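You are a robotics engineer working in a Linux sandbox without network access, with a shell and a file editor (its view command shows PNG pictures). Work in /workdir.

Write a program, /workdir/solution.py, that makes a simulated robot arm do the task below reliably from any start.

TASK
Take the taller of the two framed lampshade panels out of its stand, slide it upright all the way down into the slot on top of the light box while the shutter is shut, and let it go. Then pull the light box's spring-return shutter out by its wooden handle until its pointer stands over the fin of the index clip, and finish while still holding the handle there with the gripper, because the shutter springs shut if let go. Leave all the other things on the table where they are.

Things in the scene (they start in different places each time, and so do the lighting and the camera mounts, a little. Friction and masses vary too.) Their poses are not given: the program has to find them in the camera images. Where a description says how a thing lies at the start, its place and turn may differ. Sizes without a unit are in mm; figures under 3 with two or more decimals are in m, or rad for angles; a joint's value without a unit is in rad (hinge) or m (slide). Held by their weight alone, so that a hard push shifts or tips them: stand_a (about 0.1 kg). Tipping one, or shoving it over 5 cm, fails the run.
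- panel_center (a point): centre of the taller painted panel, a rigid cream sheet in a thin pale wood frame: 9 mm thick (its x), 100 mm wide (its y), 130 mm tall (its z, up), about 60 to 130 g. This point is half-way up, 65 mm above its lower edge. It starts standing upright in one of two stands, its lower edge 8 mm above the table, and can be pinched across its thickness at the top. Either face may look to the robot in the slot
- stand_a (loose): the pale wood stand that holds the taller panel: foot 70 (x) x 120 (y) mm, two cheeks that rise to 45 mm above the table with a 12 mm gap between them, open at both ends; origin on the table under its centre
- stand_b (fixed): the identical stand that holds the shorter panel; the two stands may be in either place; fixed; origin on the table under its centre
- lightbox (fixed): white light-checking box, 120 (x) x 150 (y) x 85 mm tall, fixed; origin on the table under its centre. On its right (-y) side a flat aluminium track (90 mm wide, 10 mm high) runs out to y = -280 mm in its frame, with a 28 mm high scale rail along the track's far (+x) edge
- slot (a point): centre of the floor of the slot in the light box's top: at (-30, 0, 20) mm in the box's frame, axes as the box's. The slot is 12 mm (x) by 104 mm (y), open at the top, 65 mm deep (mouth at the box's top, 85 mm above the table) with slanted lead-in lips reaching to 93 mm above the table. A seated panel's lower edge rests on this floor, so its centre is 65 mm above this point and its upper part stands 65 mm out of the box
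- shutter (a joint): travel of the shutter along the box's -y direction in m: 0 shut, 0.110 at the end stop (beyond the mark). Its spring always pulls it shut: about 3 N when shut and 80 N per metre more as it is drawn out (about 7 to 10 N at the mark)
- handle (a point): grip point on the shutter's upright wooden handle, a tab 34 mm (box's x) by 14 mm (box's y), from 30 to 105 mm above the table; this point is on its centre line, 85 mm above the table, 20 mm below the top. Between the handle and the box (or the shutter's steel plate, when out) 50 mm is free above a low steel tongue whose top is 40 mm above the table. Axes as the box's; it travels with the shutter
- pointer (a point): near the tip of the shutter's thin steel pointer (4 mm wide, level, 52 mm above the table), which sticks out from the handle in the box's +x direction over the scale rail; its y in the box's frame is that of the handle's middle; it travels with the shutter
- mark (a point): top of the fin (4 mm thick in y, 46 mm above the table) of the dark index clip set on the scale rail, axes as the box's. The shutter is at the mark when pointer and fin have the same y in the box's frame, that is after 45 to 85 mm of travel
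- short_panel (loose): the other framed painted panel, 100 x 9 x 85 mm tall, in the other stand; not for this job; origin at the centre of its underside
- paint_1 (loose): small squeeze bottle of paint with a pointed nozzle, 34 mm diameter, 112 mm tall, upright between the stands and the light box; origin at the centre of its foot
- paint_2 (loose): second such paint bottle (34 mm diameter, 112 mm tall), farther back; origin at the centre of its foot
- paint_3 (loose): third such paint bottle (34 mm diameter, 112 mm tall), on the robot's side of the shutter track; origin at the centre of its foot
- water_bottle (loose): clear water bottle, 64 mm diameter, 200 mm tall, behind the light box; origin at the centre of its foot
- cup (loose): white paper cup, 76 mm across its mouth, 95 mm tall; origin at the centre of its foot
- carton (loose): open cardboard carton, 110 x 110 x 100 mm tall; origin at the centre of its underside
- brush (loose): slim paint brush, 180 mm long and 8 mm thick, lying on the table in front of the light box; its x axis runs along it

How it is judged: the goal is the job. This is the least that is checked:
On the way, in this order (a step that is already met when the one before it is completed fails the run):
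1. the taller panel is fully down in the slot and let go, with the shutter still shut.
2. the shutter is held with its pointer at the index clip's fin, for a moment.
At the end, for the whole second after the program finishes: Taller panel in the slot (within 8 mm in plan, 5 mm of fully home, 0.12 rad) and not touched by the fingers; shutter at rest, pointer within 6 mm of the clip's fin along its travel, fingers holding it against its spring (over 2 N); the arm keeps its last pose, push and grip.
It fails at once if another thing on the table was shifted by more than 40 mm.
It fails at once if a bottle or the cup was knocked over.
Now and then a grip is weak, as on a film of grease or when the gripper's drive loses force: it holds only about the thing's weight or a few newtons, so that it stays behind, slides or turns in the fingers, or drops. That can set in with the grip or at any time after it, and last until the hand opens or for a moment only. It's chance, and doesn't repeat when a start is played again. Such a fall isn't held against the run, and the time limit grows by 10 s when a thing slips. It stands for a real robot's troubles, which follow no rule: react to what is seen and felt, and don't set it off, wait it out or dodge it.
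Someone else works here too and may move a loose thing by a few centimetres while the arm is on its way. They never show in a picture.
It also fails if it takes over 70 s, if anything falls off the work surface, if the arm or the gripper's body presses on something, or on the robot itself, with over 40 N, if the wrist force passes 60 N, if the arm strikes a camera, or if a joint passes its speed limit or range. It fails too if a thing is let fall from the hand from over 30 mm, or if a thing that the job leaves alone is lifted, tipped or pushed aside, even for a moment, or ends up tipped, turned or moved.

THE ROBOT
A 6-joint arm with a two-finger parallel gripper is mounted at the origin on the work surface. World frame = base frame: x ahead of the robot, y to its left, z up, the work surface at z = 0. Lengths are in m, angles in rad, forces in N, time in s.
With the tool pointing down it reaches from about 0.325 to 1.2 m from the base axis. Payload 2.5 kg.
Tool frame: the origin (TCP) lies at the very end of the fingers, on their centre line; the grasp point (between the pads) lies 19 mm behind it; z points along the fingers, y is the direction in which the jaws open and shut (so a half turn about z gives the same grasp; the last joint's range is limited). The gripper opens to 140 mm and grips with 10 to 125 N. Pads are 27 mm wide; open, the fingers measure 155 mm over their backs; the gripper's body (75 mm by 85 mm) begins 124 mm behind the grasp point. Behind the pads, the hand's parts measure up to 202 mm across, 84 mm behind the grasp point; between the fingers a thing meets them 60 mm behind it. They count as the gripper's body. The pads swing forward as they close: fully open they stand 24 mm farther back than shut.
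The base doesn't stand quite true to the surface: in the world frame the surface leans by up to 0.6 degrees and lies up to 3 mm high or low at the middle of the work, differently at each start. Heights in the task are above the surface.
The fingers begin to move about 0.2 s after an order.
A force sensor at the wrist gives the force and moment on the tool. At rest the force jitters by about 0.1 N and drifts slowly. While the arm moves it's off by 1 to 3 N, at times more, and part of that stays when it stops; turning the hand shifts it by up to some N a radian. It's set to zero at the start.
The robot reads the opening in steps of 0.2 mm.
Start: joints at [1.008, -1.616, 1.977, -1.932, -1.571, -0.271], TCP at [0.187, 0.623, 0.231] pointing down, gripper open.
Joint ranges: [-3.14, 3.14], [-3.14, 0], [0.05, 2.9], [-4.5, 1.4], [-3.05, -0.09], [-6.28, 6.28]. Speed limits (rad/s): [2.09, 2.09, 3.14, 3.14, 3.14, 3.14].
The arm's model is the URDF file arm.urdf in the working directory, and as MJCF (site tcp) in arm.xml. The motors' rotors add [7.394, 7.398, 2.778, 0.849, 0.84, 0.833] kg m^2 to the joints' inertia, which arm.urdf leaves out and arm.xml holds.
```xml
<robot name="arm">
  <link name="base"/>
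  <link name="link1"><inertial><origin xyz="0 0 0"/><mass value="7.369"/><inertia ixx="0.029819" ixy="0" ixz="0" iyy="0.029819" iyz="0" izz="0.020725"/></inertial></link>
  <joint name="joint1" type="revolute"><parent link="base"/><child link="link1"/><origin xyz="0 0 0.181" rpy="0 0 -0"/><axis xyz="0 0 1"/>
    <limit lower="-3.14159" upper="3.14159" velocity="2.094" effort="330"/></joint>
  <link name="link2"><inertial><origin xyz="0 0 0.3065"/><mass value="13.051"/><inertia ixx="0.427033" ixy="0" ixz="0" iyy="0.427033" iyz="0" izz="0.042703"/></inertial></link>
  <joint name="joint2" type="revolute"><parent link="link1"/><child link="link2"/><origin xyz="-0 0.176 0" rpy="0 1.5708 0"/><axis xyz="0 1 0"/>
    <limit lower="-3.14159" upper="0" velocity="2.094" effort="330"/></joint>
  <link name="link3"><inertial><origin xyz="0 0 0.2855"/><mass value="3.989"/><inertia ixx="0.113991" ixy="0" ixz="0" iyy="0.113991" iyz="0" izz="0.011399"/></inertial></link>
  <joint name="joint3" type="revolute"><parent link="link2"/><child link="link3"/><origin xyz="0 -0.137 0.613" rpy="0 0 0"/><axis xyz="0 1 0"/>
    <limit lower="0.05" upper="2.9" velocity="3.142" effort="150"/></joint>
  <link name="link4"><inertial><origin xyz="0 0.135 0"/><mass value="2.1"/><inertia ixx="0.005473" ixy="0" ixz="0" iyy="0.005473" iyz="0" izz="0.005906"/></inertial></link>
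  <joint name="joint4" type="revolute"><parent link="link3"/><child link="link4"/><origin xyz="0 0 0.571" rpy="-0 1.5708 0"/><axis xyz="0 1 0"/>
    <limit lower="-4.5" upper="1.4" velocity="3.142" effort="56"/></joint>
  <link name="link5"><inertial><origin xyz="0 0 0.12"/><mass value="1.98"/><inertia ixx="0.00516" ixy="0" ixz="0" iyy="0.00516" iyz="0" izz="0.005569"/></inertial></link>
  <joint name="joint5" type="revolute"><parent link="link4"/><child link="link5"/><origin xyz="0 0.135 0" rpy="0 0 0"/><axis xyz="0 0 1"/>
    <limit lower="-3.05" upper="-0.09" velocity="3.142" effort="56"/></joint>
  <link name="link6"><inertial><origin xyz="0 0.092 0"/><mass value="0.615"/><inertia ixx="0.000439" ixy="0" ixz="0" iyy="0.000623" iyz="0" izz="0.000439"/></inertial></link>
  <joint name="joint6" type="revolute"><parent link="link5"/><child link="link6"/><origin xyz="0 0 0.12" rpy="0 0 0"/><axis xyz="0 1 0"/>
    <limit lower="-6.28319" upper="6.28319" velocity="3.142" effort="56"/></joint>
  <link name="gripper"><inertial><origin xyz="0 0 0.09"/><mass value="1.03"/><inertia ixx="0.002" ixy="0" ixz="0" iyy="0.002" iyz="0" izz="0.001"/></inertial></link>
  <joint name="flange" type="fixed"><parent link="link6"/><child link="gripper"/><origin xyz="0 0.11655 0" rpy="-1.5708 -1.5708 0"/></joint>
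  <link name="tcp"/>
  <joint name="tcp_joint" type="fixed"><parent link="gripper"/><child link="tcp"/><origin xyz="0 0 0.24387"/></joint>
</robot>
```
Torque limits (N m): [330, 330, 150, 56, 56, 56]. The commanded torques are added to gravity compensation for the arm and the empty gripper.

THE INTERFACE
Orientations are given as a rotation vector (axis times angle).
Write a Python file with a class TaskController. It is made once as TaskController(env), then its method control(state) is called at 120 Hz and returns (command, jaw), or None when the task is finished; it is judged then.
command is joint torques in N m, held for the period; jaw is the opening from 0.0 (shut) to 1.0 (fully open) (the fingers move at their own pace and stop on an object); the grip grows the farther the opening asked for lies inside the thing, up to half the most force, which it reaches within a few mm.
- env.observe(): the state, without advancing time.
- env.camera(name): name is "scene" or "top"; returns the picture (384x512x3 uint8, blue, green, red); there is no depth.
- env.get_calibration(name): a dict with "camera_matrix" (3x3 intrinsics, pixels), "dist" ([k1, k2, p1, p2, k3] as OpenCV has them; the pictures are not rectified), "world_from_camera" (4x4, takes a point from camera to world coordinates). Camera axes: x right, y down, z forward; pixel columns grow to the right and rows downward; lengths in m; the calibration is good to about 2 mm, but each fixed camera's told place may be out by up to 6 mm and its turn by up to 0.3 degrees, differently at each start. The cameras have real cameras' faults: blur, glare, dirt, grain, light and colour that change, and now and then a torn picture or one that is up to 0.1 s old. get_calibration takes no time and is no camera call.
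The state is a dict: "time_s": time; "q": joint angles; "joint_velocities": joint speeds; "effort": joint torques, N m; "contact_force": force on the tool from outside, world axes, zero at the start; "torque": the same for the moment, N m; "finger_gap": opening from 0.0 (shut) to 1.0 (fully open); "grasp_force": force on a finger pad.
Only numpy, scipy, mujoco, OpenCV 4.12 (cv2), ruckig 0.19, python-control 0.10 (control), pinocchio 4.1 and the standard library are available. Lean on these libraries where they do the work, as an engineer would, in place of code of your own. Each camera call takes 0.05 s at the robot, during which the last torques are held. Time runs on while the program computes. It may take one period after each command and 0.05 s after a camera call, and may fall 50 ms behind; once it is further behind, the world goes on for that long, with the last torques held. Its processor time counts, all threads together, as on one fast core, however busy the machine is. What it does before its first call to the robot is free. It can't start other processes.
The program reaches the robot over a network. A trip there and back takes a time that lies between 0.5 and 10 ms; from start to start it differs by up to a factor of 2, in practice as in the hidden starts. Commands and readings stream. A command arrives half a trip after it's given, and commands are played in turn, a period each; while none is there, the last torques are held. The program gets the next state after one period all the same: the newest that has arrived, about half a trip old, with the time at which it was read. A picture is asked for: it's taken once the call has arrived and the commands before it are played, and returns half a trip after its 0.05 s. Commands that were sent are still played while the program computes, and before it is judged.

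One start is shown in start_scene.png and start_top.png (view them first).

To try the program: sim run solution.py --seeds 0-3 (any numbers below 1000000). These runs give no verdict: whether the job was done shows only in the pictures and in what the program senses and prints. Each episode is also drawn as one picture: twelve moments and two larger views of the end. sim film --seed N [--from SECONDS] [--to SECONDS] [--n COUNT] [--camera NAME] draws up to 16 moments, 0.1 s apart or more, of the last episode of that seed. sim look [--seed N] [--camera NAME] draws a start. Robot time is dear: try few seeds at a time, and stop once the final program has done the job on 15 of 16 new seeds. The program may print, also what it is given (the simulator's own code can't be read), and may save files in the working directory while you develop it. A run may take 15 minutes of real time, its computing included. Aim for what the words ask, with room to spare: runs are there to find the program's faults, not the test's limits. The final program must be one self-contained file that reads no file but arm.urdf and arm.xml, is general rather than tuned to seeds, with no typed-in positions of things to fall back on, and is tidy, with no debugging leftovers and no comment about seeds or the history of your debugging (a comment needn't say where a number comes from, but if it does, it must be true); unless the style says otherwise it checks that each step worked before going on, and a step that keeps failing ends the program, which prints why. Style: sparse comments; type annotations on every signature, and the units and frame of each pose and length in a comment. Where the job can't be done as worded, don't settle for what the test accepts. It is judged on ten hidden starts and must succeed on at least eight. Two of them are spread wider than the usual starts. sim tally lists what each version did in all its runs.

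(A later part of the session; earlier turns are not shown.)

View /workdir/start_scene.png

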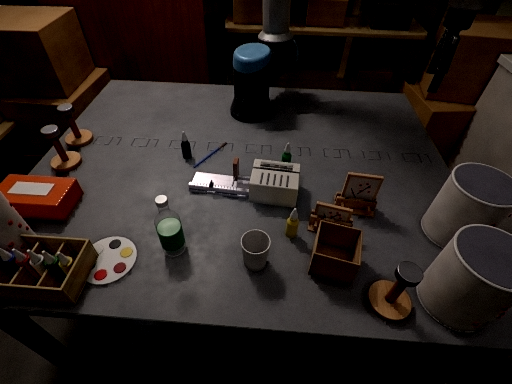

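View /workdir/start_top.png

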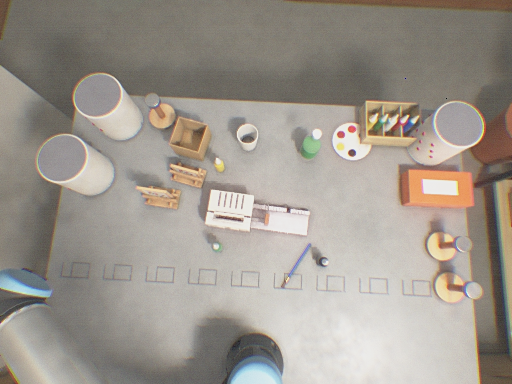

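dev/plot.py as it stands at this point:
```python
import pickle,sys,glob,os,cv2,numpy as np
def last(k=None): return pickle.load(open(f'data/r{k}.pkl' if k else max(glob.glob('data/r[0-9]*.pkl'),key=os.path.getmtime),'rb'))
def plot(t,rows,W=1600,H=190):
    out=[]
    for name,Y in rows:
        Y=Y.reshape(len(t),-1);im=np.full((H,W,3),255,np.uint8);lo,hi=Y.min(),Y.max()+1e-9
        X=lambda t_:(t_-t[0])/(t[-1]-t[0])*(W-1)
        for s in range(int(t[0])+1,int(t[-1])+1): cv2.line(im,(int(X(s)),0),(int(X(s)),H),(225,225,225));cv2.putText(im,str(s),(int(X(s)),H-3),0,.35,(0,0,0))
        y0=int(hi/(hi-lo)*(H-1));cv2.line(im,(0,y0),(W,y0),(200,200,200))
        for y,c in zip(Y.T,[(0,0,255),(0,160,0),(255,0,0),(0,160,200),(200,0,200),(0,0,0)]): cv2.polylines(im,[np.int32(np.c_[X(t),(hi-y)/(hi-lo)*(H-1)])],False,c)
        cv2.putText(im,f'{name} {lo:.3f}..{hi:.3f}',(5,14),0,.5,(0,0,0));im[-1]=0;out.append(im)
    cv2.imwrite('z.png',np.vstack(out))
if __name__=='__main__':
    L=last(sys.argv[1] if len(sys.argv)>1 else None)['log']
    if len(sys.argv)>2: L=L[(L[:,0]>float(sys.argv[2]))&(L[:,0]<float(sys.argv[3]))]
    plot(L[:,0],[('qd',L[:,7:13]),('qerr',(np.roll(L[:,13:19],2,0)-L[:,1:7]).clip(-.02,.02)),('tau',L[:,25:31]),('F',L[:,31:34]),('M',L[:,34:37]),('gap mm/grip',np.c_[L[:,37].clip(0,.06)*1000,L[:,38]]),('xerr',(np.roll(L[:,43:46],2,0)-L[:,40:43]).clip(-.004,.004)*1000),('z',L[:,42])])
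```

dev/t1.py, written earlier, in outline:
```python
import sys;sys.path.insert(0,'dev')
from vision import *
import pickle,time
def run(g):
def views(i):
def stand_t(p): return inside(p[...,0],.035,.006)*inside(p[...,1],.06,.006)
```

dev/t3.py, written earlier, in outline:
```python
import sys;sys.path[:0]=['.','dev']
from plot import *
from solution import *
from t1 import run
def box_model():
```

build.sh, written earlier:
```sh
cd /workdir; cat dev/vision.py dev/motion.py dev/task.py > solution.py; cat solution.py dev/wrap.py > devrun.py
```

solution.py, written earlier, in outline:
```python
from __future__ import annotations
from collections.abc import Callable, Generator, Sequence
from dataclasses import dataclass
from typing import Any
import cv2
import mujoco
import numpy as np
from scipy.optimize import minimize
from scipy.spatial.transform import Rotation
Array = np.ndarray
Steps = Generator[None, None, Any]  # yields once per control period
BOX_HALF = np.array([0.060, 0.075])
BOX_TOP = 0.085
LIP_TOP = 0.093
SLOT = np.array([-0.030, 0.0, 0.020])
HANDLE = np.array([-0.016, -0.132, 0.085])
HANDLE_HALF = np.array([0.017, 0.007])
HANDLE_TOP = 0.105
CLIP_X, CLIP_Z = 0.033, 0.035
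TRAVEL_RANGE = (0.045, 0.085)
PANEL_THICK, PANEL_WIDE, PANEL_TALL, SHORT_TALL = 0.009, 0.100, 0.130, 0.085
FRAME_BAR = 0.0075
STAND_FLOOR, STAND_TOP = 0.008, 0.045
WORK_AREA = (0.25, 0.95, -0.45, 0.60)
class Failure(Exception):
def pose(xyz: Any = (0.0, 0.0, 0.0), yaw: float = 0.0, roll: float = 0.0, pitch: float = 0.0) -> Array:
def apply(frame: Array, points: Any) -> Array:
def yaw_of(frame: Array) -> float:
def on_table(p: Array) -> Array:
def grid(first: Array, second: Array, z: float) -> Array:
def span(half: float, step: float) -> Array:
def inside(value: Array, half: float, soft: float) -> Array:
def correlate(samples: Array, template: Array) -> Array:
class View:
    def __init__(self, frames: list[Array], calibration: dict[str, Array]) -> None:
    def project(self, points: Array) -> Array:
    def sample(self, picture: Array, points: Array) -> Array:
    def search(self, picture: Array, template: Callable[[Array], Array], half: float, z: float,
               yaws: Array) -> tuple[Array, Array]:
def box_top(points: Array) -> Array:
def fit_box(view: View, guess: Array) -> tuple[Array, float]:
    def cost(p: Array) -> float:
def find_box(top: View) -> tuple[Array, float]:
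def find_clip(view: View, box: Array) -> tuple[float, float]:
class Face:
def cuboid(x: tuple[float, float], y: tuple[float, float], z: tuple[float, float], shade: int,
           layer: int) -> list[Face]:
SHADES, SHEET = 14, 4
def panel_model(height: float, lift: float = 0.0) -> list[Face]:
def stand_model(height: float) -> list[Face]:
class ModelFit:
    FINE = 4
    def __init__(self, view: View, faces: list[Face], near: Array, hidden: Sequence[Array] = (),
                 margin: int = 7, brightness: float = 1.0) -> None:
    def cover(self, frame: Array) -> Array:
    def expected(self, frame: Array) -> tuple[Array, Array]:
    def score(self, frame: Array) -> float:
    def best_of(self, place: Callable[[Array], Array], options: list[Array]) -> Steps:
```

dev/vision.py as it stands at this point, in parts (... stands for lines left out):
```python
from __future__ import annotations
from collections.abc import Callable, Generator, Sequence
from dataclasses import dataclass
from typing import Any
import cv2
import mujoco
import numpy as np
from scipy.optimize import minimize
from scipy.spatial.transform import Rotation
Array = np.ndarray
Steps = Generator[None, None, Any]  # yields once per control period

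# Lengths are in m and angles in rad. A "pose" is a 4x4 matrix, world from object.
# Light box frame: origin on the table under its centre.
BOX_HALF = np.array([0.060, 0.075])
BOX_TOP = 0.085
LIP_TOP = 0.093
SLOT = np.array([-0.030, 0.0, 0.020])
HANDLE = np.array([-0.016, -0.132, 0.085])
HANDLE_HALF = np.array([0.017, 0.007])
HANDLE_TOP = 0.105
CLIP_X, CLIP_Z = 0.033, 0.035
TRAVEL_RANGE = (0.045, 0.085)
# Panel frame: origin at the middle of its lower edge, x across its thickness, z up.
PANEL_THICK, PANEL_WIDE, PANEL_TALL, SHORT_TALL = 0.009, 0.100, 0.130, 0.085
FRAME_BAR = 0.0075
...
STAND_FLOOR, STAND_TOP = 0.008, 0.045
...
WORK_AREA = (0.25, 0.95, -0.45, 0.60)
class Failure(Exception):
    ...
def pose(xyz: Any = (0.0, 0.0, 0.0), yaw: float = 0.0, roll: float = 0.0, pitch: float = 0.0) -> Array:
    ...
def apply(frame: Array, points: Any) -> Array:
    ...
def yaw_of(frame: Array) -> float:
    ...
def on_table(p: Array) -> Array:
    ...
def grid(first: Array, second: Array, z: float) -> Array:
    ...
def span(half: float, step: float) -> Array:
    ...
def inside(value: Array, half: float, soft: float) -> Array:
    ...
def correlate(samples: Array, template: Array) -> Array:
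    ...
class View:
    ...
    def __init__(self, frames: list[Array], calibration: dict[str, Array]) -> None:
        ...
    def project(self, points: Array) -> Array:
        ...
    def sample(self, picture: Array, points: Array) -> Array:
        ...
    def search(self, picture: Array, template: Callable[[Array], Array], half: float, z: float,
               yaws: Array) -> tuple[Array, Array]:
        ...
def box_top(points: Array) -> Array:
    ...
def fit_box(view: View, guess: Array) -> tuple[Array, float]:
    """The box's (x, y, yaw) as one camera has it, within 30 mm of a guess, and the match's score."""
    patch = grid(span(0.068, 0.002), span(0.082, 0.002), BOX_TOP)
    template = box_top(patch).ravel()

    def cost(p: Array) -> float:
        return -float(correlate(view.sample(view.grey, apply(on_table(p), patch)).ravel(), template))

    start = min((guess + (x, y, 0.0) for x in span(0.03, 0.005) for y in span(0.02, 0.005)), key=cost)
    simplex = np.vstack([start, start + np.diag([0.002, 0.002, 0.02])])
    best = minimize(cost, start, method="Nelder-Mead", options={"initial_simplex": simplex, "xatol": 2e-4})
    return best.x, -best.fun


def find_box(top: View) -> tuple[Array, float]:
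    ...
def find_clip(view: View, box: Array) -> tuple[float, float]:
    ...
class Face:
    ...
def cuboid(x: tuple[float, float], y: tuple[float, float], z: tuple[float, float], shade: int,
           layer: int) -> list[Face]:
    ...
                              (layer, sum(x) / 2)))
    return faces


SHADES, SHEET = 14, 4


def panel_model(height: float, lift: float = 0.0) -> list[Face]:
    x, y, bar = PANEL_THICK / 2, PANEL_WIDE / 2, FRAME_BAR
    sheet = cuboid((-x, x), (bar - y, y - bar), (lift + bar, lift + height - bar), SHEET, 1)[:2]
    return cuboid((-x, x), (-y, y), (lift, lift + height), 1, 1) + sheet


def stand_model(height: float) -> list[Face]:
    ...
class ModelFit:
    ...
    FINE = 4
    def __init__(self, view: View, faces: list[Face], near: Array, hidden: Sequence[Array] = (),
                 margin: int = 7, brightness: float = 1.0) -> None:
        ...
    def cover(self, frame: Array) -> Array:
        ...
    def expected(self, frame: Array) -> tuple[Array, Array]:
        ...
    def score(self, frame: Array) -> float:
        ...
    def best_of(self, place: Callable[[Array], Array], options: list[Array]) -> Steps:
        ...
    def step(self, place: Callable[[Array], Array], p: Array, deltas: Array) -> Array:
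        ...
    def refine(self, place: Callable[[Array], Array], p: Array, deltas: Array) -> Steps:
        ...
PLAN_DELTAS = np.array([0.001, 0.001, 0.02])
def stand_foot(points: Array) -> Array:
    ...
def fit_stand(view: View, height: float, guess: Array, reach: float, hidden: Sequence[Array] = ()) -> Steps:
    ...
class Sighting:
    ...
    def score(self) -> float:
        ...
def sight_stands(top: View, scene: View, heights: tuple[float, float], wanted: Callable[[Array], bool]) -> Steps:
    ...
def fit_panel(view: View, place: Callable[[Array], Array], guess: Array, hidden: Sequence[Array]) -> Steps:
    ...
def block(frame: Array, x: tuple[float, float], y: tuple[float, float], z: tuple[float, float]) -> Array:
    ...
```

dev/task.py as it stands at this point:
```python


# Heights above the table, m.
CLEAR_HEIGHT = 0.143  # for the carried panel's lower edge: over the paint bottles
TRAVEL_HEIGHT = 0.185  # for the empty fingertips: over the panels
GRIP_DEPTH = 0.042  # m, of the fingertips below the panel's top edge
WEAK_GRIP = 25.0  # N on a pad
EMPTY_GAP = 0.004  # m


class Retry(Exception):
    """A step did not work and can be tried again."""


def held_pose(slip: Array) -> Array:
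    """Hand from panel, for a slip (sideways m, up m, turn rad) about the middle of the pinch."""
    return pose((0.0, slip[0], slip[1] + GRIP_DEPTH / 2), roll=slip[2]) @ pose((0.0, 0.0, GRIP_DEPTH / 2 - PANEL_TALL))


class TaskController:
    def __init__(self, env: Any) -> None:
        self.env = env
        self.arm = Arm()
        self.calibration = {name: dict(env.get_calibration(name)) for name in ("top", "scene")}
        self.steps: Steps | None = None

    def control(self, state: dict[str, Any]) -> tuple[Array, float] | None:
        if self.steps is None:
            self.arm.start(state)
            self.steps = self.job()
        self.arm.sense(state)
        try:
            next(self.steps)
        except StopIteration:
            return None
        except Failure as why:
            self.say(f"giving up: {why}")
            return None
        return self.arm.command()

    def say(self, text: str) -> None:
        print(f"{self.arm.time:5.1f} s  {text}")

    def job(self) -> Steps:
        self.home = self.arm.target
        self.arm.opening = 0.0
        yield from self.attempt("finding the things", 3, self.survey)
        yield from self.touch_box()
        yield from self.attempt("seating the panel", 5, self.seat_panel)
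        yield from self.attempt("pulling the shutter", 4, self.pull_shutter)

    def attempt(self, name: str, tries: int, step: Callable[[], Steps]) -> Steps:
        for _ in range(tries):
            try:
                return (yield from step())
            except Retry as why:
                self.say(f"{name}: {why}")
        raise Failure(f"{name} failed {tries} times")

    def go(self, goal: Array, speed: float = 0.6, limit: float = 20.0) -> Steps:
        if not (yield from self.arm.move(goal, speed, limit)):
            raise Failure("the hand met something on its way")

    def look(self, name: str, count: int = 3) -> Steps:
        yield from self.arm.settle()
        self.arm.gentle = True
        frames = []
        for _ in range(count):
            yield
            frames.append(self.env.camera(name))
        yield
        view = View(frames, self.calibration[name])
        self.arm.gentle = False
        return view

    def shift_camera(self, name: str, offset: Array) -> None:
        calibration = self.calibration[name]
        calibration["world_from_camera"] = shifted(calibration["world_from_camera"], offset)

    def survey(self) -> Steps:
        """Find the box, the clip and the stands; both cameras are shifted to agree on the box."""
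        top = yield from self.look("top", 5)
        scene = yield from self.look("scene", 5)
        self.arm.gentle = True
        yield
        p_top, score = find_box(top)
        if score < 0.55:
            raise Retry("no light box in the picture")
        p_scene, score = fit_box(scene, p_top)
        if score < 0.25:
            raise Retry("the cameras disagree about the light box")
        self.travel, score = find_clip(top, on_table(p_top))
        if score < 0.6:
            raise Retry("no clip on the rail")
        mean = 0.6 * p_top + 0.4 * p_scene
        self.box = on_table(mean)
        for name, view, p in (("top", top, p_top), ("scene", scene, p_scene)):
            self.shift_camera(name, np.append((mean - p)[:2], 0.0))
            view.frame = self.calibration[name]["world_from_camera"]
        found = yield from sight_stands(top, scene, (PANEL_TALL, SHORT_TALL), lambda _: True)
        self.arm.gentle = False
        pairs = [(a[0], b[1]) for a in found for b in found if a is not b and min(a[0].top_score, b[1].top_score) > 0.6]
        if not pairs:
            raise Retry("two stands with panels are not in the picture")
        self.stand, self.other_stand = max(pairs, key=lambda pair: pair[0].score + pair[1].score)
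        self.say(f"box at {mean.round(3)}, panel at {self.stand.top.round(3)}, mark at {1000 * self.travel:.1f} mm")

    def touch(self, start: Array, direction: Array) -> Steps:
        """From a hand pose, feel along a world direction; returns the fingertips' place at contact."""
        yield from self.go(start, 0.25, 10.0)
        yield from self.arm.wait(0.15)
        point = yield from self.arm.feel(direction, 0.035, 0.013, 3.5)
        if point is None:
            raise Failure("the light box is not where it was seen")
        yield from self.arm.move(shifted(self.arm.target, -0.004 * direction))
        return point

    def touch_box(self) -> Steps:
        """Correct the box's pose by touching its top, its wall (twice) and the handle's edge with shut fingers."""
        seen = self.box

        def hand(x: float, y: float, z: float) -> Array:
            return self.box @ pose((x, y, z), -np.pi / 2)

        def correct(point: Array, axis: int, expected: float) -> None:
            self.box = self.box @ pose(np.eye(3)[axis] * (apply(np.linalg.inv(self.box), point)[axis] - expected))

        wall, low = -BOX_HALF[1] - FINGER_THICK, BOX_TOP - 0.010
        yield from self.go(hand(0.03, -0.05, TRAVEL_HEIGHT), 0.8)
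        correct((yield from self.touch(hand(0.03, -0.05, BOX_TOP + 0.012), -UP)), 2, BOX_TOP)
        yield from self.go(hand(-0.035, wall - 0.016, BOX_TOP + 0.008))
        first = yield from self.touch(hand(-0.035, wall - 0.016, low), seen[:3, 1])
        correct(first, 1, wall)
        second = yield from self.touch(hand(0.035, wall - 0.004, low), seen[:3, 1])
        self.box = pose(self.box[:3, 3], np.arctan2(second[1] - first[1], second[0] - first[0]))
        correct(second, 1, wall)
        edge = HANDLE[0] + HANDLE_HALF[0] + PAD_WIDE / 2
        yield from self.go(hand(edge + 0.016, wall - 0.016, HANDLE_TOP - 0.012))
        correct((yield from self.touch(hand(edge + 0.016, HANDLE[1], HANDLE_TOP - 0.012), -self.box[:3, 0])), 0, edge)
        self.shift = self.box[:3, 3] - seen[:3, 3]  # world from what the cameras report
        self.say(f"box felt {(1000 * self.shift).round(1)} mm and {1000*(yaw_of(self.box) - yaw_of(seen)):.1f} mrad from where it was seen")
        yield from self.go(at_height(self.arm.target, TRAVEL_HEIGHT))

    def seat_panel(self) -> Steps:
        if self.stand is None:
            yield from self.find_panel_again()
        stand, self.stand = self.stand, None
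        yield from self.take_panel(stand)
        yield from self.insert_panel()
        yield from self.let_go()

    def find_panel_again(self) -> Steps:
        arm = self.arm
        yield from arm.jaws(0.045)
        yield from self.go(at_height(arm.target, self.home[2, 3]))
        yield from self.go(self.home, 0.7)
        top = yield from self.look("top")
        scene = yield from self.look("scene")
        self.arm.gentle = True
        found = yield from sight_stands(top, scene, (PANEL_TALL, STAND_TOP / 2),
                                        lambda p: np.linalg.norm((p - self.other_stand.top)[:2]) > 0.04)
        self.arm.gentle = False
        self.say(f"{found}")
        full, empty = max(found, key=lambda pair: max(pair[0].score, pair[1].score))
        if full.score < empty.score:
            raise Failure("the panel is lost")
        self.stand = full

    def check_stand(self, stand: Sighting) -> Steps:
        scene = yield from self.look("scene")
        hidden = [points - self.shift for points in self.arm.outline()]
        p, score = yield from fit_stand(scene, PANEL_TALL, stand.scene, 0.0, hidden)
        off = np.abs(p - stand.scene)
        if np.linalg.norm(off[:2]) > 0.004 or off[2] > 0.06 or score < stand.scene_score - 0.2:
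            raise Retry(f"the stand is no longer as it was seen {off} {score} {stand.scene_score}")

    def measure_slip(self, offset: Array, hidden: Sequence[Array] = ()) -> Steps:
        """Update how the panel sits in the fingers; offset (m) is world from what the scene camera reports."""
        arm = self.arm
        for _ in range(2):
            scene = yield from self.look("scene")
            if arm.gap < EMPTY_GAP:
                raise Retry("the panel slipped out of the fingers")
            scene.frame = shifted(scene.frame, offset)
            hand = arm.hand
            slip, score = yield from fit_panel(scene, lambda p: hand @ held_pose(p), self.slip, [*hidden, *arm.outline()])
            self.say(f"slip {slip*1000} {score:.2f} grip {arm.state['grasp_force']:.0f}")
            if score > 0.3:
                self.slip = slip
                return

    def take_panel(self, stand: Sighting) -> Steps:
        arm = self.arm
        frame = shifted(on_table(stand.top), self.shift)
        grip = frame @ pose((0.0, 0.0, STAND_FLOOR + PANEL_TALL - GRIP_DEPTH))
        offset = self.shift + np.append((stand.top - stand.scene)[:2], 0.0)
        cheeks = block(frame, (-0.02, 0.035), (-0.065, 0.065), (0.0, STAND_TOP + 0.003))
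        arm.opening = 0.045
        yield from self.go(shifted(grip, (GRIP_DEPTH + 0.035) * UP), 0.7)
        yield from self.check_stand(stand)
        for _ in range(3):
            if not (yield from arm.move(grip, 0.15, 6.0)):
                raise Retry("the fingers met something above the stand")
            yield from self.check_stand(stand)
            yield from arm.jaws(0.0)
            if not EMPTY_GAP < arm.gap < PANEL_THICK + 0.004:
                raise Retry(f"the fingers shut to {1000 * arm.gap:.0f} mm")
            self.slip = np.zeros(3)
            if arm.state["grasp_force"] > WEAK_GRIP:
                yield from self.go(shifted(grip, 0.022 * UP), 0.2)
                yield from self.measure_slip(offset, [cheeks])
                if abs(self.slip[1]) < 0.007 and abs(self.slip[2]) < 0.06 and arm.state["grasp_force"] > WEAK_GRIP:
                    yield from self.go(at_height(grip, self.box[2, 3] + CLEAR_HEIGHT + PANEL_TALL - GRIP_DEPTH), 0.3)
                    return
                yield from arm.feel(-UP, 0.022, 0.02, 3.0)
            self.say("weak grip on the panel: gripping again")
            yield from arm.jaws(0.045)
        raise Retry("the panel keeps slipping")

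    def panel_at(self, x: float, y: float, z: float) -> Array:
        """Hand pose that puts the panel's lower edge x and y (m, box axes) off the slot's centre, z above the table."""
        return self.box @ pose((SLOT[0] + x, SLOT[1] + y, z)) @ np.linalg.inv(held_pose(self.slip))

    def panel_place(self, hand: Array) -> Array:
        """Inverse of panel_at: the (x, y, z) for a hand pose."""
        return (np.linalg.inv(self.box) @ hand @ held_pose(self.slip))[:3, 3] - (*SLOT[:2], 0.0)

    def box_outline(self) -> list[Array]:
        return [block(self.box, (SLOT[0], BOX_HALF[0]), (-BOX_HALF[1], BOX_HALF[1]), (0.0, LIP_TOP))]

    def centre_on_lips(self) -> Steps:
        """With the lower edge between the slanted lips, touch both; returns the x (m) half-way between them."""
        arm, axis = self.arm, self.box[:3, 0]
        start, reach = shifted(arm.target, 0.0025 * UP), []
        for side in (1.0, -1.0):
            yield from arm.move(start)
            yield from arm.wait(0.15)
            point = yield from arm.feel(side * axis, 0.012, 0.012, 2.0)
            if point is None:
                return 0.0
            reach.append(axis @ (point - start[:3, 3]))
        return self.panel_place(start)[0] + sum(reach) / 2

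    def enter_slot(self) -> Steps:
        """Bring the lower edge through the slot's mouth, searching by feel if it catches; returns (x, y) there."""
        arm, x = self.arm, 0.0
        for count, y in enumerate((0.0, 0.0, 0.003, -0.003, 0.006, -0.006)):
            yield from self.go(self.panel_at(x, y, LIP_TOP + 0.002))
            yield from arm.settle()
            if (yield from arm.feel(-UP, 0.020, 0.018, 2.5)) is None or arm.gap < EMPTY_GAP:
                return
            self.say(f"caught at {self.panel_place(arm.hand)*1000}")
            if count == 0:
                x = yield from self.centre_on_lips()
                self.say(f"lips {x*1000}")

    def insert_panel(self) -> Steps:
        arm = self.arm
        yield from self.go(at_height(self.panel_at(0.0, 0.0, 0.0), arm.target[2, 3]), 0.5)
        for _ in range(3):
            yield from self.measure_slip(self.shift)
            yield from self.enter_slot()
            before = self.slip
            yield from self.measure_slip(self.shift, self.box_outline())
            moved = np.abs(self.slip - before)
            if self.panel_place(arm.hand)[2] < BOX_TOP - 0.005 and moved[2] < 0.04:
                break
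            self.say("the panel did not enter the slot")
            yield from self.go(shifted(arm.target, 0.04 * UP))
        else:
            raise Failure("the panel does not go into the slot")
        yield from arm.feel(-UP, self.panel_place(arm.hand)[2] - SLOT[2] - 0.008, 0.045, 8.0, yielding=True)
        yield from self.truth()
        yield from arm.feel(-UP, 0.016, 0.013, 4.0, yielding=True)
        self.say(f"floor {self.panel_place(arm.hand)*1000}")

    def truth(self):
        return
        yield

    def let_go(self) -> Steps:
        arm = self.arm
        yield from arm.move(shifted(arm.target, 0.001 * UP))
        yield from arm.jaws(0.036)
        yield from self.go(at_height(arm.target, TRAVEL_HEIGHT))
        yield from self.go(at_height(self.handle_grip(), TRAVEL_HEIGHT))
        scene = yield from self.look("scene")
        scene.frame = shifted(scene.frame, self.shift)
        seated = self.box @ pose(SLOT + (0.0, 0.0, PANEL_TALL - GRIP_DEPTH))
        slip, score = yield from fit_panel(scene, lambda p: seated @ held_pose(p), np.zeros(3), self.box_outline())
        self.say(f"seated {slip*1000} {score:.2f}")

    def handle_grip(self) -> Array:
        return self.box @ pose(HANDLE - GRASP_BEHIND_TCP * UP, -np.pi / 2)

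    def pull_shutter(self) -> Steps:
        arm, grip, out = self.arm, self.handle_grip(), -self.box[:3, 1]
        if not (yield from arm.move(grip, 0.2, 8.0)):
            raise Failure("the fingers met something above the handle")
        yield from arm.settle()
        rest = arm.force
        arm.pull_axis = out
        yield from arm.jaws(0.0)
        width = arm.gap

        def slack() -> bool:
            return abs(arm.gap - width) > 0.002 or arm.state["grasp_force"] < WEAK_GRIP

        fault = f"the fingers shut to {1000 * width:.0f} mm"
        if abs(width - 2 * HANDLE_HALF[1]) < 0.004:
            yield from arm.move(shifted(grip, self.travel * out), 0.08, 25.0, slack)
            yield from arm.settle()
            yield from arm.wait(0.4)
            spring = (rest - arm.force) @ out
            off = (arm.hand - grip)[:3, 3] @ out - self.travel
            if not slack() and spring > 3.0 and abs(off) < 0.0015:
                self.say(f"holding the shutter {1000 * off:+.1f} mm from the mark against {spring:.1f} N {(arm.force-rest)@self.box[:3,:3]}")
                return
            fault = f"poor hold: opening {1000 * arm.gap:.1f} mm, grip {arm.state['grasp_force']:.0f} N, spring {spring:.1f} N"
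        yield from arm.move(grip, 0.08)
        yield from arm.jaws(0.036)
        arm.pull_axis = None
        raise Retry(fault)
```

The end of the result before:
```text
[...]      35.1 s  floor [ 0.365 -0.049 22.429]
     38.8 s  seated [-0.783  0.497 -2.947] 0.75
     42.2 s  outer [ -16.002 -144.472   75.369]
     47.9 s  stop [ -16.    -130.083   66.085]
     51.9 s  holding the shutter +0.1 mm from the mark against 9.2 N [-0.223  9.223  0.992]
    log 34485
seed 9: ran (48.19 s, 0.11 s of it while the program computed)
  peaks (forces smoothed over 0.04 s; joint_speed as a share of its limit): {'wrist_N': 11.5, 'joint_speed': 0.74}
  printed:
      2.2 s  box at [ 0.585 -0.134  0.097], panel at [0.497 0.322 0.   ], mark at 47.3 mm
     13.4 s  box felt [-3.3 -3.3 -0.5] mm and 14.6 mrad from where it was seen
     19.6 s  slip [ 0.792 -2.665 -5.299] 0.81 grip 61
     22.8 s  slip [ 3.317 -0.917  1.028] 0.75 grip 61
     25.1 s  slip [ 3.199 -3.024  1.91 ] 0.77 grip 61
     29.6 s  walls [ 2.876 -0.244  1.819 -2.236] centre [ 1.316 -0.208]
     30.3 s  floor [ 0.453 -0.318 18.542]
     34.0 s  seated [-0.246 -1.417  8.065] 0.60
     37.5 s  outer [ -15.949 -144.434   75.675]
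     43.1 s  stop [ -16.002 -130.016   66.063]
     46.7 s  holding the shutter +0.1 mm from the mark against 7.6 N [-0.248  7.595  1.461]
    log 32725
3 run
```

```bash
cd /workdir; sed -i 's/HANDLE = np.array(\[-0.016, -0.132/HANDLE = np.array([-0.0173, -0.130/' dev/vision.py; sh dev/build.sh; cat > dev/t6.py <<'E'
import sys;sys.path[:0]=['.','dev']
from plot import *
from solution import *
from t1 import run
from t3 import draw
np.set_printoptions(precision=2,suppress=True)
ims=[]
for k in sys.argv[1:]:
  d=last(k);B=d['vars']['box']
  for t,tx in [x for x in d['text'] if x[1].startswith('slip')]:
    P=[p for p in d['pics'] if p[0]<t][-3:];v=View([p[2] for p in P],d['vars']['calibration']['scene']);v.frame=shifted(v.frame,d['vars']['shift'])
    a=Arm();a.hand=P[1][3];a.gap=P[0][4];s=np.array(tx[tx.index('[')+1:tx.index(']')].split(),float)/1e3
    T=a.hand@held_pose(s);f=ModelFit(v,panel_model(.13),T)
    im=cv2.resize(draw(v,[(f,T)],v.project(a.hand[:3,3]).astype(int)-(40,40)),(400,500),interpolation=cv2.INTER_AREA);cv2.putText(im,'%s %.1f'%(k,t),(3,14),0,.5,(0,0,255));ims.append(im)
ims+=[0*ims[0]]*(-len(ims)%5);cv2.imwrite('y.png',np.vstack([np.hstack(ims[i:i+5]) for i in range(0,len(ims),5)]))
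E
python dev/t6.py 34485
```

View /workdir/y.png

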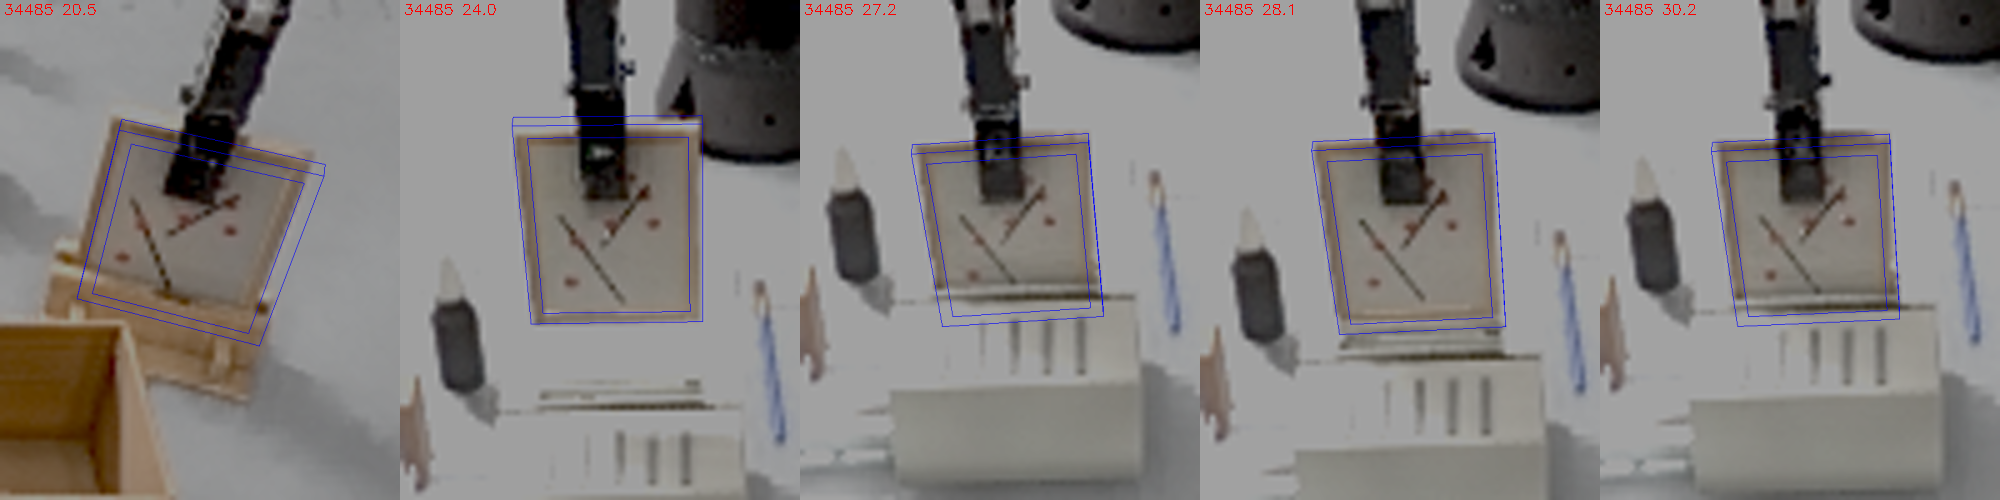

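```bash
cd /workdir; cat > dev/t7.py <<'E'
import sys;sys.path[:0]=['.','dev']
from solution import *
from t1 import run,views
from t3 import box_model
import pickle
np.set_printoptions(precision=1,suppress=True)
res=pickle.load(open('data/res.pkl','rb'));E=[]
for i in range(24):
    top,sc=views(i);b,b2,pt,ps=res[i]
    o=[run(ModelFit(v,box_model(),on_table(p)).refine(on_table,p,PLAN_DELTAS)) for v,p in((top,b),(sc,b2))]
    E.append(np.r_[o[0]-b,o[1]-b2,(ps-pt)-(b2-b),(ps-pt)-(o[1]-o[0]),b2[2]-b[2],o[1][2]-o[0][2]]*1e3);print(i,E[-1][:3],E[-1][3:6],E[-1][6:8],E[-1][9:11])
print(np.mean(E,0),np.std(E,0))
E
python dev/t7.py
```

```text
0 [ 0.5 -0.4  3.5] [ 0.5 -0.3  4.7] [-2.9 -3.9] [-3.  -4.1]
1 [ 0.2 -0.3  1.8] [ 0.1 -0.1 -0.1] [-3.5  5.2] [-3.4  5. ]
2 [-0.5 -0.9  7.8] [ 0.2 -0.7  4.6] [-4.7 -0.5] [-5.4 -0.7]
3 [ 0.1 -0.   0.2] [ 0.7 -0.8  0.5] [-6.3  5.7] [-6.9  6.4]
4 [-0.  -0.1 -1. ] [ 0.4 -0.6 -1. ] [-3.1 -0. ] [-3.5  0.4]
5 [-0.5 -0.3  3.9] [ 0.2 -0.7  2.6] [-0.4  1.5] [-1.1  1.8]
6 [ 0.5  0.4 -6.7] [-10.1  -2.4  18.9] [-9.8 -3.8] [ 0.8 -1.1]
7 [-0.   0.   0.1] [ 1.3 -0.1  2.2] [ 3.8 -1.4] [ 2.5 -1.3]
8 [-0.1 -0.9  7.7] [ 1.2 -0.6  7.9] [-0.5 -1.3] [-1.7 -1.6]
9 [-0.5 -0.  -1. ] [-0.  -0.2  0.5] [0.8 2.2] [0.4 2.3]
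10 [-0.5  0.3 -0.9] [-0.   0.  -0.6] [ 3.2 -3.7] [ 2.7 -3.4]
11 [ 0.4 -0.2  1. ] [ 0.  -0.4  6.2] [-2.5  1.3] [-2.2  1.5]
12 [ 0.3  0.  -1.3] [ 0.5 -0.4  5.5] [ 2.5 -2.1] [ 2.4 -1.6]
13 [-0.3 -0.3  1. ] [ 0.4 -0.2  3.4] [ 0.6 -3.9] [-0.1 -4. ]
14 [-0.6  0.1 -1.7] [ 0.1  0.1 -1.7] [0.8 0.1] [0.2 0. ]
15 [-0.5  0.2 -1.5] [-0.1 -0.1  2.2] [-1.   0.3] [-1.3  0.7]
16 [-0.3  0.3 -2.1] [ 0.3 -0.   4.2] [ 2.4 -2.8] [ 1.8 -2.4]
17 [-0.  -0.3  4.2] [ 0.1 -0.6  7.5] [-3.5  1.2] [-3.7  1.5]
18 [-0.4  0.3 -2.6] [-0.2 -0.6  8.6] [-1.   1.2] [-1.1  2.1]
19 [ 0.  -0.   0.9] [ 0.4 -0.7  8.5] [-2.2 -0.5] [-2.5  0.1]
20 [-0.4 -0.1  1.2] [ 0.1 -0.2  0.6] [ 0.6 -0.8] [ 0.1 -0.6]
21 [ 0.2  0.2 -4.8] [ 0.3 -0.3  7.5] [7.7 0. ] [7.6 0.5]
22 [-0.4 -0.5  3.9] [ 0.3 -0.5  1.1] [ 2.2 -1.6] [ 1.5 -1.6]
23 [-0.6  0.1 -2.2] [-0.1 -0.1 -0. ] [2.5 1.4] [2.  1.6]
[-0.1 -0.1  0.5 -0.2 -0.4  3.9 -0.6 -0.3  5.6 -0.6  0.1  2.1  0.2  3.7] [ 0.3  0.3  3.4  2.1  0.5  4.5  3.6  2.5 15.6  3.   2.5 14.7  7.3  4.2]
```

```bash
cd /workdir; python - <<'E'
s=open('dev/vision.py').read()
s=s.replace("def panel_model(",'''def box_model() -> list[Face]:
    def marking(x: tuple[float, float], y: tuple[float, float], z: float, shade: int) -> list[Face]:
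        return cuboid(x, y, (0.0, z), shade, 1)[5:]

    faces = cuboid((-BOX_HALF[0], BOX_HALF[0]), (-BOX_HALF[1], BOX_HALF[1]), (0.0, BOX_TOP), 1, 0)
    for y in span(0.04, 0.02):
        faces += marking((0.005, 0.055), (y - 0.002, y + 0.002), BOX_TOP, 3)
    faces += marking((-0.0175, -0.0145), (-BOX_HALF[1], BOX_HALF[1]), BOX_TOP, 4)
    for x, z, shade in (((-0.046, -0.036), 0.089, 5), ((-0.036, -0.024), BOX_TOP, 6), ((-0.024, -0.014), 0.089, 7)):
        faces += marking(x, (-0.052, 0.052), z, shade)
    return faces


def panel_model(''')
s=s.replace("for x in span(0.03, 0.005) for y in span(0.02, 0.005)","for x in span(0.024, 0.004) for y in span(0.012, 0.004)").replace("within 30 mm of a guess","near a guess")
open('dev/vision.py','w').write(s)
s=open('dev/task.py').read()
s=s.replace("        self.travel, score = find_clip","""        p_top = yield from ModelFit(top, box_model(), on_table(p_top)).refine(on_table, p_top, PLAN_DELTAS)
        p_scene = yield from ModelFit(scene, box_model(), on_table(p_scene)).refine(on_table, p_scene, PLAN_DELTAS)
        self.travel, score = find_clip""")
s=s.replace("""                self.slip = slip
                return
""","""                if abs(slip[2]) < 0.03:  # within the noise: keep only the sideways shift of the panel's centre
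                    slip = np.array([slip[0] + slip[2] * (PANEL_TALL - GRIP_DEPTH) / 2, slip[1], 0.0])
                self.slip = slip
                return
""")
s=s.replace("LIP_TOP + 0.002))","LIP_TOP + 0.004))").replace("-UP, 0.020, 0.018, 2.5","-UP, 0.033, 0.02, 2.5")
s=s.replace("""            moved = np.abs(self.slip - before)
            if self.panel_place(arm.hand)[2] < BOX_TOP - 0.005 and moved[2] < 0.04:
                break
""","""            if self.panel_place(arm.hand)[2] < BOX_TOP - 0.010:
                break
""").replace("            before = self.slip\n","").replace("arm.target, 0.04 * UP","arm.target, 0.05 * UP").replace("SLOT[2] - 0.008, 0.045","SLOT[2] - 0.010, 0.045").replace("-UP, 0.016, 0.013, 4.0","-UP, 0.02, 0.014, 4.0")
s=s.replace("        yield from self.truth()\n","").replace("    def truth(self):\n        return\n        yield\n\n","")
open('dev/task.py','w').write(s)
E
sh dev/build.sh; sim run devrun.py --seeds 10-25 | grep -v -e drawn -e printed | sed 's/peaks.*limit)://'
```

```text
seed 10: ran (38.3 s, 0.1 s of it while the program computed)
   {'wrist_N': 10.97, 'joint_speed': 0.75}
      2.8 s  box at [ 0.499 -0.045 -0.142], panel at [0.554 0.285 0.275], mark at 78.8 mm
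     13.4 s  box felt [ 0.8 -1.1  1.3] mm and 2.4 mrad from where it was seen
     20.7 s  slip [  2.845  -5.101 -18.565] 0.52 grip 61
     24.1 s  slip [3.472 2.023 4.561] 0.80 grip 61
     26.9 s  slip [ 3.391  0.83  13.245] 0.78 grip 61
     28.4 s  floor [ 0.514  0.309 20.459]
     32.2 s  seated [-0.519 -1.593  4.637] 0.73
     36.8 s  holding the shutter +0.1 mm from the mark against 9.6 N [-0.01   9.578  0.598]
    log 35383
seed 11: ran (41.78 s, 0.12 s of it while the program computed)
   {'wrist_N': 12.41, 'joint_speed': 0.76}
      2.7 s  box at [ 0.479 -0.055 -0.187], panel at [0.493 0.379 0.207], mark at 47.0 mm
     13.6 s  box felt [ 5.   1.4 -2.6] mm and -2.1 mrad from where it was seen
     20.8 s  slip [ -0.807 -12.879 -28.728] 0.79 grip 66
     21.7 s  weak grip on the panel: gripping again
     24.9 s  slip [ -1.109  -1.552 -17.406] 0.75 grip 61
     28.1 s  slip [  1.798  -1.684 -25.518] 0.81 grip 61
     30.9 s  slip [ 0.948 -4.035 -8.599] 0.85 grip 61
     32.6 s  floor [ 0.472 -0.267 17.402]
     36.4 s  seated [ 0.21  -0.793  2.081] 0.72
     40.2 s  holding the shutter +0.2 mm from the mark against 7.1 N [-0.682  7.136  1.924]
    log 31089
seed 12: ran (37.22 s, 0.11 s of it while the program computed)
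   {'wrist_N': 12.23, 'joint_speed': 0.7}
      2.6 s  box at [ 0.542  0.025 -0.129], panel at [0.547 0.377 0.287], mark at 73.8 mm
     13.2 s  box felt [-2.4 -2.2  1.5] mm and 0.0 mrad from where it was seen
     19.9 s  slip [  2.188  -2.644 -29.872] 0.78 grip 61
     22.9 s  slip [ 4.539 -2.077 -9.341] 0.82 grip 61
     25.8 s  slip [ 3.91  -4.177 -4.729] 0.87 grip 61
     27.5 s  floor [ 0.51  -0.654 17.576]
     31.2 s  seated [-0.107 -0.233  4.225] 0.89
     35.7 s  holding the shutter +0.1 mm from the mark against 9.1 N [-1.077  9.112  2.59 ]
    log 32033
seed 13: ran (36.73 s, 0.1 s of it while the program computed)
   {'wrist_N': 9.78, 'joint_speed': 0.71}
      2.5 s  box at [ 0.628 -0.054 -0.099], panel at [ 0.411  0.262 -0.151], mark at 47.0 mm
     13.4 s  box felt [-1.4 -1.8 -0.8] mm and 3.1 mrad from where it was seen
     19.7 s  slip [-1.956 -3.113 -2.832] 0.83 grip 61
     23.1 s  slip [-2.918  3.198 -1.599] 0.78 grip 61
     26.0 s  slip [-3.452  1.201  4.542] 0.83 grip 61
     27.5 s  floor [ 0.556 -0.407 19.643]
     31.3 s  seated [-0.835 -1.006  1.18 ] 0.76
     35.2 s  holding the shutter +0.2 mm from the mark against 7.1 N [-0.373  7.095 -0.349]
    log 35007
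seed 14: ran (54.99 s, 0.09 s of it while the program computed)
   {'wrist_N': 9.81, 'joint_speed': 0.71}
      2.6 s  box at [ 0.584 -0.059  0.147], panel at [0.593 0.316 0.126], mark at 63.5 mm
     13.0 s  box felt [ 1.3 -4.3  0.6] mm and -2.4 mrad from where it was seen
     17.7 s  seating the panel: the stand is no longer as it was seen [0.005 0.002 0.122] 0.5148694515228271 0.5786595344543457
     22.8 s  [[Sighting(top=array([0.593, 0.316, 0.125]), scene=array([0.593, 0.316, 0.14 ]), top_score=0.8932134509086609, scene_score=0.5817325115203857), Sighting(top=array([0.596, 0.316, 0.089]), scene=array([0.596, 0.314, 0.093]), top_score=0.6549595594406128, scene_score=0.4260443449020386)], [Sighting(top=array([0.748, 0.268, 1.058]), scene=array([0.749, 0.261, 1.139]), top_score=0.5226278901100159, scene_score=0.15368320047855377), Sighting(top=array([0.758, 0.284, 0.936]), scene=array([0.755, 0.288, 1.01 ]), top_score=0.6145363450050354, scene_score=0.0830749124288559)], [Sighting(top=array([0.848, 0.413, 0.657]), scene=array([0.848, 0.413, 0.657]), top_score=0.4121563136577606, scene_score=0.0), Sighting(top=array([0.849, 0.417, 0.836]), scene=array([0.847, 0.42 , 0.742]), top_score=0.5794472694396973, scene_score=0.5492982268333435)]]
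     26.6 s  seating the panel: the stand is no longer as it was seen [0.005 0.001 0.115] 0.5154033899307251 0.5817325115203857
     31.8 s  [[Sighting(top=array([0.593, 0.316, 0.129]), scene=array([0.593, 0.316, 0.139]), top_score=0.8940743803977966, scene_score=0.5703124403953552), Sighting(top=array([0.596, 0.316, 0.09 ]), scene=array([0.594, 0.314, 0.111]), top_score=0.6614536046981812, scene_score=0.39236533641815186)], [Sighting(top=array([0.748, 0.268, 1.009]), scene=array([0.744, 0.268, 0.994]), top_score=0.4940280616283417, scene_score=0.10080064088106155), Sighting(top=array([0.758, 0.28 , 0.912]), scene=array([0.756, 0.285, 0.947]), top_score=0.595820426940918, scene_score=0.07440614700317383)], [Sighting(top=array([0.857, 0.414, 0.726]), scene=array([0.852, 0.423, 0.696]), top_score=0.459937185049057, scene_score=0.5200905799865723), Sighting(top=array([0.855, 0.418, 0.843]), scene=array([0.846, 0.417, 0.844]), top_score=0.6057057976722717, scene_score=0.5611363649368286)]]
     35.6 s  seating the panel: the stand is no longer as it was seen [0.005 0.001 0.121] 0.5194480419158936 0.5703124403953552
     40.8 s  [[Sighting(top=array([0.593, 0.316, 0.126]), scene=array([0.593, 0.316, 0.141]), top_score=0.8955262303352356, scene_score=0.5815015435218811), Sighting(top=array([0.593, 0.317, 0.144]), scene=array([0.596, 0.315, 0.105]), top_score=0.6258296370506287, scene_score=0.40539154410362244)], [Sighting(top=array([0.748, 0.269, 1.045]), scene=array([0.747, 0.264, 1.115]), top_score=0.5278342962265015, scene_score=0.14849385619163513), Sighting(top=array([0.756, 0.283, 0.994]), scene=array([0.755, 0.288, 1.045]), top_score=0.6194456219673157, scene_score=0.07690652459859848)], [Sighting(top=array([0.855, 0.413, 0.673]), scene=array([0.86 , 0.42 , 0.613]), top_score=0.454060822725296, scene_score=0.5220897793769836), Sighting(top=array([0.853, 0.418, 0.848]), scene=array([0.845, 0.418, 0.827]), top_score=0.6129838228225708, scene_score=0.54903244972229)]]
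     44.7 s  seating the panel: the stand is no longer as it was seen [0.005 0.002 0.12 ] 0.5256151556968689 0.5815015435218811
     49.6 s  [[Sighting(top=array([0.593, 0.316, 0.126]), scene=array([0.592, 0.316, 0.144]), top_score=0.8944077491760254, scene_score=0.5652271509170532), Sighting(top=array([0.596, 0.316, 0.09 ]), scene=array([0.598, 0.312, 0.043]), top_score=0.6518471837043762, scene_score=0.3983460068702698)], [Sighting(top=array([0.746, 0.267, 1.042]), scene=array([0.746, 0.266, 1.045]), top_score=0.5140376687049866, scene_score=0.11299708485603333), Sighting(top=array([0.758, 0.283, 0.923]), scene=array([0.752, 0.288, 0.93 ]), top_score=0.5942946076393127, scene_score=0.11573868244886398)], [Sighting(top=array([0.856, 0.406, 0.967]), scene=array([0.856, 0.406, 0.967]), top_score=0.4374980032444, scene_score=0.0), Sighting(top=array([0.854, 0.402, 0.923]), scene=array([0.846, 0.41 , 0.861]), top_score=0.5438088774681091, scene_score=0.5771830677986145)]]
     53.5 s  seating the panel: the stand is no longer as it was seen [0.005 0.001 0.113] 0.5206307768821716 0.5652271509170532
     53.5 s  giving up: seating the panel failed 5 times
    log 33424
seed 15: ran (42.08 s, 0.1 s of it while the program computed)
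   {'wrist_N': 11.4, 'joint_speed': 0.69}
      2.5 s  box at [ 0.542  0.077 -0.18 ], panel at [0.472 0.248 0.344], mark at 78.3 mm
     13.1 s  box felt [-1.1 -1.8 -2.6] mm and -2.4 mrad from where it was seen
     20.0 s  slip [-1.019 -1.323  8.062] 0.81 grip 14
     21.1 s  weak grip on the panel: gripping again
     24.2 s  slip [-1.436 -1.396 10.022] 0.81 grip 61
     26.7 s  slip [-0.048 -0.019 16.49 ] 0.77 grip 61
     29.6 s  slip [-0.06  -2.062 23.074] 0.76 grip 61
     31.3 s  floor [ 0.654  0.212 17.012]
     35.1 s  seated [ 0.225 -0.511  5.169] 0.72
     40.5 s  holding the shutter +0.1 mm from the mark against 9.4 N [ 1.408  9.374 -2.643]
    log 31392
seed 16: ran (37.28 s, 0.07 s of it while the program computed)
   {'wrist_N': 13.39, 'joint_speed': 0.69}
      2.7 s  box at [ 0.619 -0.014 -0.059], panel at [ 0.489  0.246 -0.065], mark at 84.8 mm
     13.4 s  box felt [0.4 1.3 2.9] mm and -1.6 mrad from where it was seen
     19.6 s  slip [-0.651 -1.398 -2.535] 0.79 grip 61
     22.3 s  slip [-0.769 -0.944 -1.97 ] 0.82 grip 12
     25.2 s  slip [-0.923 -3.317 -0.172] 0.84 grip 12
     27.3 s  floor [ 1.199 -0.364 11.922]
     31.1 s  seated [ 0.257 -1.54  -1.789] 0.82
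     35.8 s  holding the shutter +0.1 mm from the mark against 10.0 N [-1.05  10.005  2.27 ]
    log 32145
seed 17: ran (36.93 s, 0.09 s of it while the program computed)
   {'wrist_N': 11.21, 'joint_speed': 0.74}
      2.7 s  box at [ 0.471 -0.01  -0.051], panel at [0.662 0.197 0.007], mark at 67.8 mm
     12.9 s  box felt [ 2.6 -3.3  0.2] mm and -1.4 mrad from where it was seen
     19.2 s  slip [ 0.092 -0.938  6.834] 0.79 grip 61
     22.0 s  slip [0.88  2.38  4.594] 0.70 grip 61
     24.9 s  slip [0.411 1.633 7.888] 0.77 grip 61
     26.5 s  floor [ 0.521 -0.559 19.874]
     30.3 s  seated [-0.437 -0.427  8.415] 0.78
     35.4 s  holding the shutter +0.1 mm from the mark against 8.6 N [ 0.894  8.598 -2.17 ]
    log 34402
seed 18: ran (36.48 s, 0.08 s of it while the program computed)
   {'wrist_N': 12.05, 'joint_speed': 0.71}
      2.7 s  box at [ 0.516  0.037 -0.169], panel at [ 0.558  0.311 -0.233], mark at 61.5 mm
     13.0 s  box felt [-1.9 -3.   1.6] mm and 1.3 mrad from where it was seen
     19.6 s  slip [ 0.147 -3.747  9.254] 0.39 grip 61
     22.4 s  slip [ 2.66   0.741 -9.166] 0.77 grip 61
     25.3 s  slip [ 2.71 -1.86 -3.28] 0.79 grip 61
     27.0 s  floor [ 0.488  0.313 17.417]
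     30.8 s  seated [ 0.264 -2.184  3.531] 0.75
     34.9 s  holding the shutter +0.2 mm from the mark against 7.8 N [ 0.322  7.841 -0.025]
    log 31920
seed 19: ran (36.38 s, 0.09 s of it while the program computed)
   {'wrist_N': 11.97, 'joint_speed': 0.79}
      2.5 s  box at [ 0.45  -0.073 -0.169], panel at [ 0.462  0.283 -0.046], mark at 53.8 mm
     13.2 s  box felt [-1.  -4.2 -1.4] mm and -7.3 mrad from where it was seen
     19.6 s  slip [-0.467 -0.288  5.96 ] 0.79 grip 61
     22.6 s  slip [ 2.074  1.855 -5.232] 0.77 grip 61
     25.4 s  slip [1.546 0.979 1.521] 0.85 grip 61
     27.0 s  floor [ 0.517 -0.498 19.314]
     30.8 s  seated [ 0.365 -0.067 11.429] 0.83
     34.8 s  holding the shutter +0.1 mm from the mark against 7.6 N [ 0.325  7.604 -0.666]
    log 33537
seed 20: ran (38.66 s, 0.07 s of it while the program computed)
   {'wrist_N': 14.45, 'joint_speed': 0.75}
      2.9 s  box at [ 0.559 -0.121  0.008], panel at [ 0.37   0.235 -0.044], mark at 83.0 mm
     13.9 s  box felt [1.1 4.5 2.2] mm and 1.8 mrad from where it was seen
     20.3 s  slip [-1.973 -3.397 -7.412] 0.58 grip 61
     23.3 s  slip [-0.937 -1.52  -6.878] 0.80 grip 61
     26.2 s  slip [-1.672 -5.484 -5.65 ] 0.83 grip 61
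     27.9 s  floor [ 0.441 -0.787 17.883]
     31.6 s  seated [-0.77  -0.558  4.685] 0.72
     37.1 s  holding the shutter +0.1 mm from the mark against 9.6 N [-0.86   9.64   3.241]
    log 33380
seed 21: ran (36.56 s, 0.08 s of it while the program computed)
   {'wrist_N': 10.51, 'joint_speed': 0.68}
      2.9 s  box at [ 0.686 -0.001 -0.167], panel at [ 0.567  0.266 -0.114], mark at 47.3 mm
     13.5 s  box felt [-2.2 -2.7  0.8] mm and 1.8 mrad from where it was seen
     20.4 s  slip [  0.737   0.639 -19.237] 0.44 grip 61
     23.1 s  slip [-0.41   1.676 -0.499] 0.59 grip 61
     26.0 s  slip [0.048 0.677 3.214] 0.70 grip 61
     27.4 s  floor [ 0.442  0.673 21.431]
     31.2 s  seated [ 0.425 -0.35   5.141] 0.74
     35.0 s  holding the shutter +0.2 mm from the mark against 6.8 N [-0.608  6.838  1.757]
    log 35126
seed 22: ran (37.68 s, 0.08 s of it while the program computed)
   {'wrist_N': 10.93, 'joint_speed': 0.78}
      2.5 s  box at [ 0.527 -0.159  0.061], panel at [ 0.646  0.195 -0.017], mark at 45.5 mm
     13.4 s  box felt [ 3.2  0.4 -0.7] mm and 0.0 mrad from where it was seen
     19.6 s  slip [ -0.041  -3.72  -16.5  ] 0.56 grip 61
     23.0 s  slip [-0.993 -3.391  7.487] 0.45 grip 61
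     26.4 s  slip [-1.044 -4.119 13.81 ] 0.51 grip 61
     28.1 s  floor [ 0.517 -0.14  17.854]
     32.3 s  seated [-0.344 -0.176 15.617] 0.23
     36.1 s  holding the shutter +0.1 mm from the mark against 6.9 N [-0.484  6.928  0.851]
    log 31801
seed 23: ran (37.38 s, 0.07 s of it while the program computed)
   {'wrist_N': 10.83, 'joint_speed': 0.73}
      2.9 s  box at [ 0.512 -0.023 -0.159], panel at [ 0.524  0.285 -0.08 ], mark at 52.0 mm
     13.5 s  box felt [1.9 1.9 3.2] mm and 4.5 mrad from where it was seen
     20.2 s  slip [ 0.836 -1.209 -7.265] 0.26 grip 61
     21.0 s  slip [ 0.558 -0.69  -3.752] 0.27 grip 61
     23.8 s  slip [ 2.025 -1.301 -1.295] 0.75 grip 61
     26.6 s  slip [ 2.255 -1.719  5.849] 0.74 grip 61
     28.2 s  floor [ 0.589  0.363 20.125]
     31.9 s  seated [ 0.494  0.065 -2.563] 0.73
     35.8 s  holding the shutter +0.2 mm from the mark against 7.3 N [-1.348  7.258  2.376]
    log 32712
seed 24: ran (43.12 s, 0.09 s of it while the program computed)
   {'wrist_N': 10.78, 'joint_speed': 0.79}
      2.4 s  box at [ 0.447 -0.089  0.005], panel at [ 0.576  0.361 -0.075], mark at 60.5 mm
     12.8 s  box felt [ 2.2 -5.3 -1. ] mm and -3.3 mrad from where it was seen
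     19.5 s  slip [  2.666 -23.185   8.476] 0.68 grip 5
     20.7 s  weak grip on the panel: gripping again
     24.3 s  slip [ 2.479 -6.328  8.973] 0.61 grip 61
     28.1 s  slip [1.216 3.428 1.336] 0.65 grip 61
     31.1 s  slip [ 0.652  2.526 -1.918] 0.83 grip 61
     32.8 s  floor [ 0.486 -0.878 18.132]
     36.6 s  seated [-0.695 -0.511  5.831] 0.78
     41.6 s  holding the shutter +0.1 mm from the mark against 8.2 N [ 0.576  8.249 -1.85 ]
    log 32315
seed 25: ran (38.38 s, 0.08 s of it while the program computed)
   {'wrist_N': 12.85, 'joint_speed': 0.81}
      2.9 s  box at [ 0.477 -0.16  -0.047], panel at [0.463 0.202 0.203], mark at 76.3 mm
     13.8 s  box felt [3.1 0.3 1.6] mm and -5.3 mrad from where it was seen
     20.6 s  slip [ 0.621  1.092 25.577] 0.75 grip 61
     23.6 s  slip [ 1.096 -2.848  8.156] 0.61 grip 61
     26.4 s  slip [ 1.187 -2.62   6.346] 0.63 grip 61
     28.1 s  floor [ 0.551 -0.248 18.851]
     32.3 s  seated [0.172 2.942 5.125] 0.54
     36.8 s  holding the shutter +0.1 mm from the mark against 9.5 N [-0.981  9.464  1.984]
    log 32559
16 run
```

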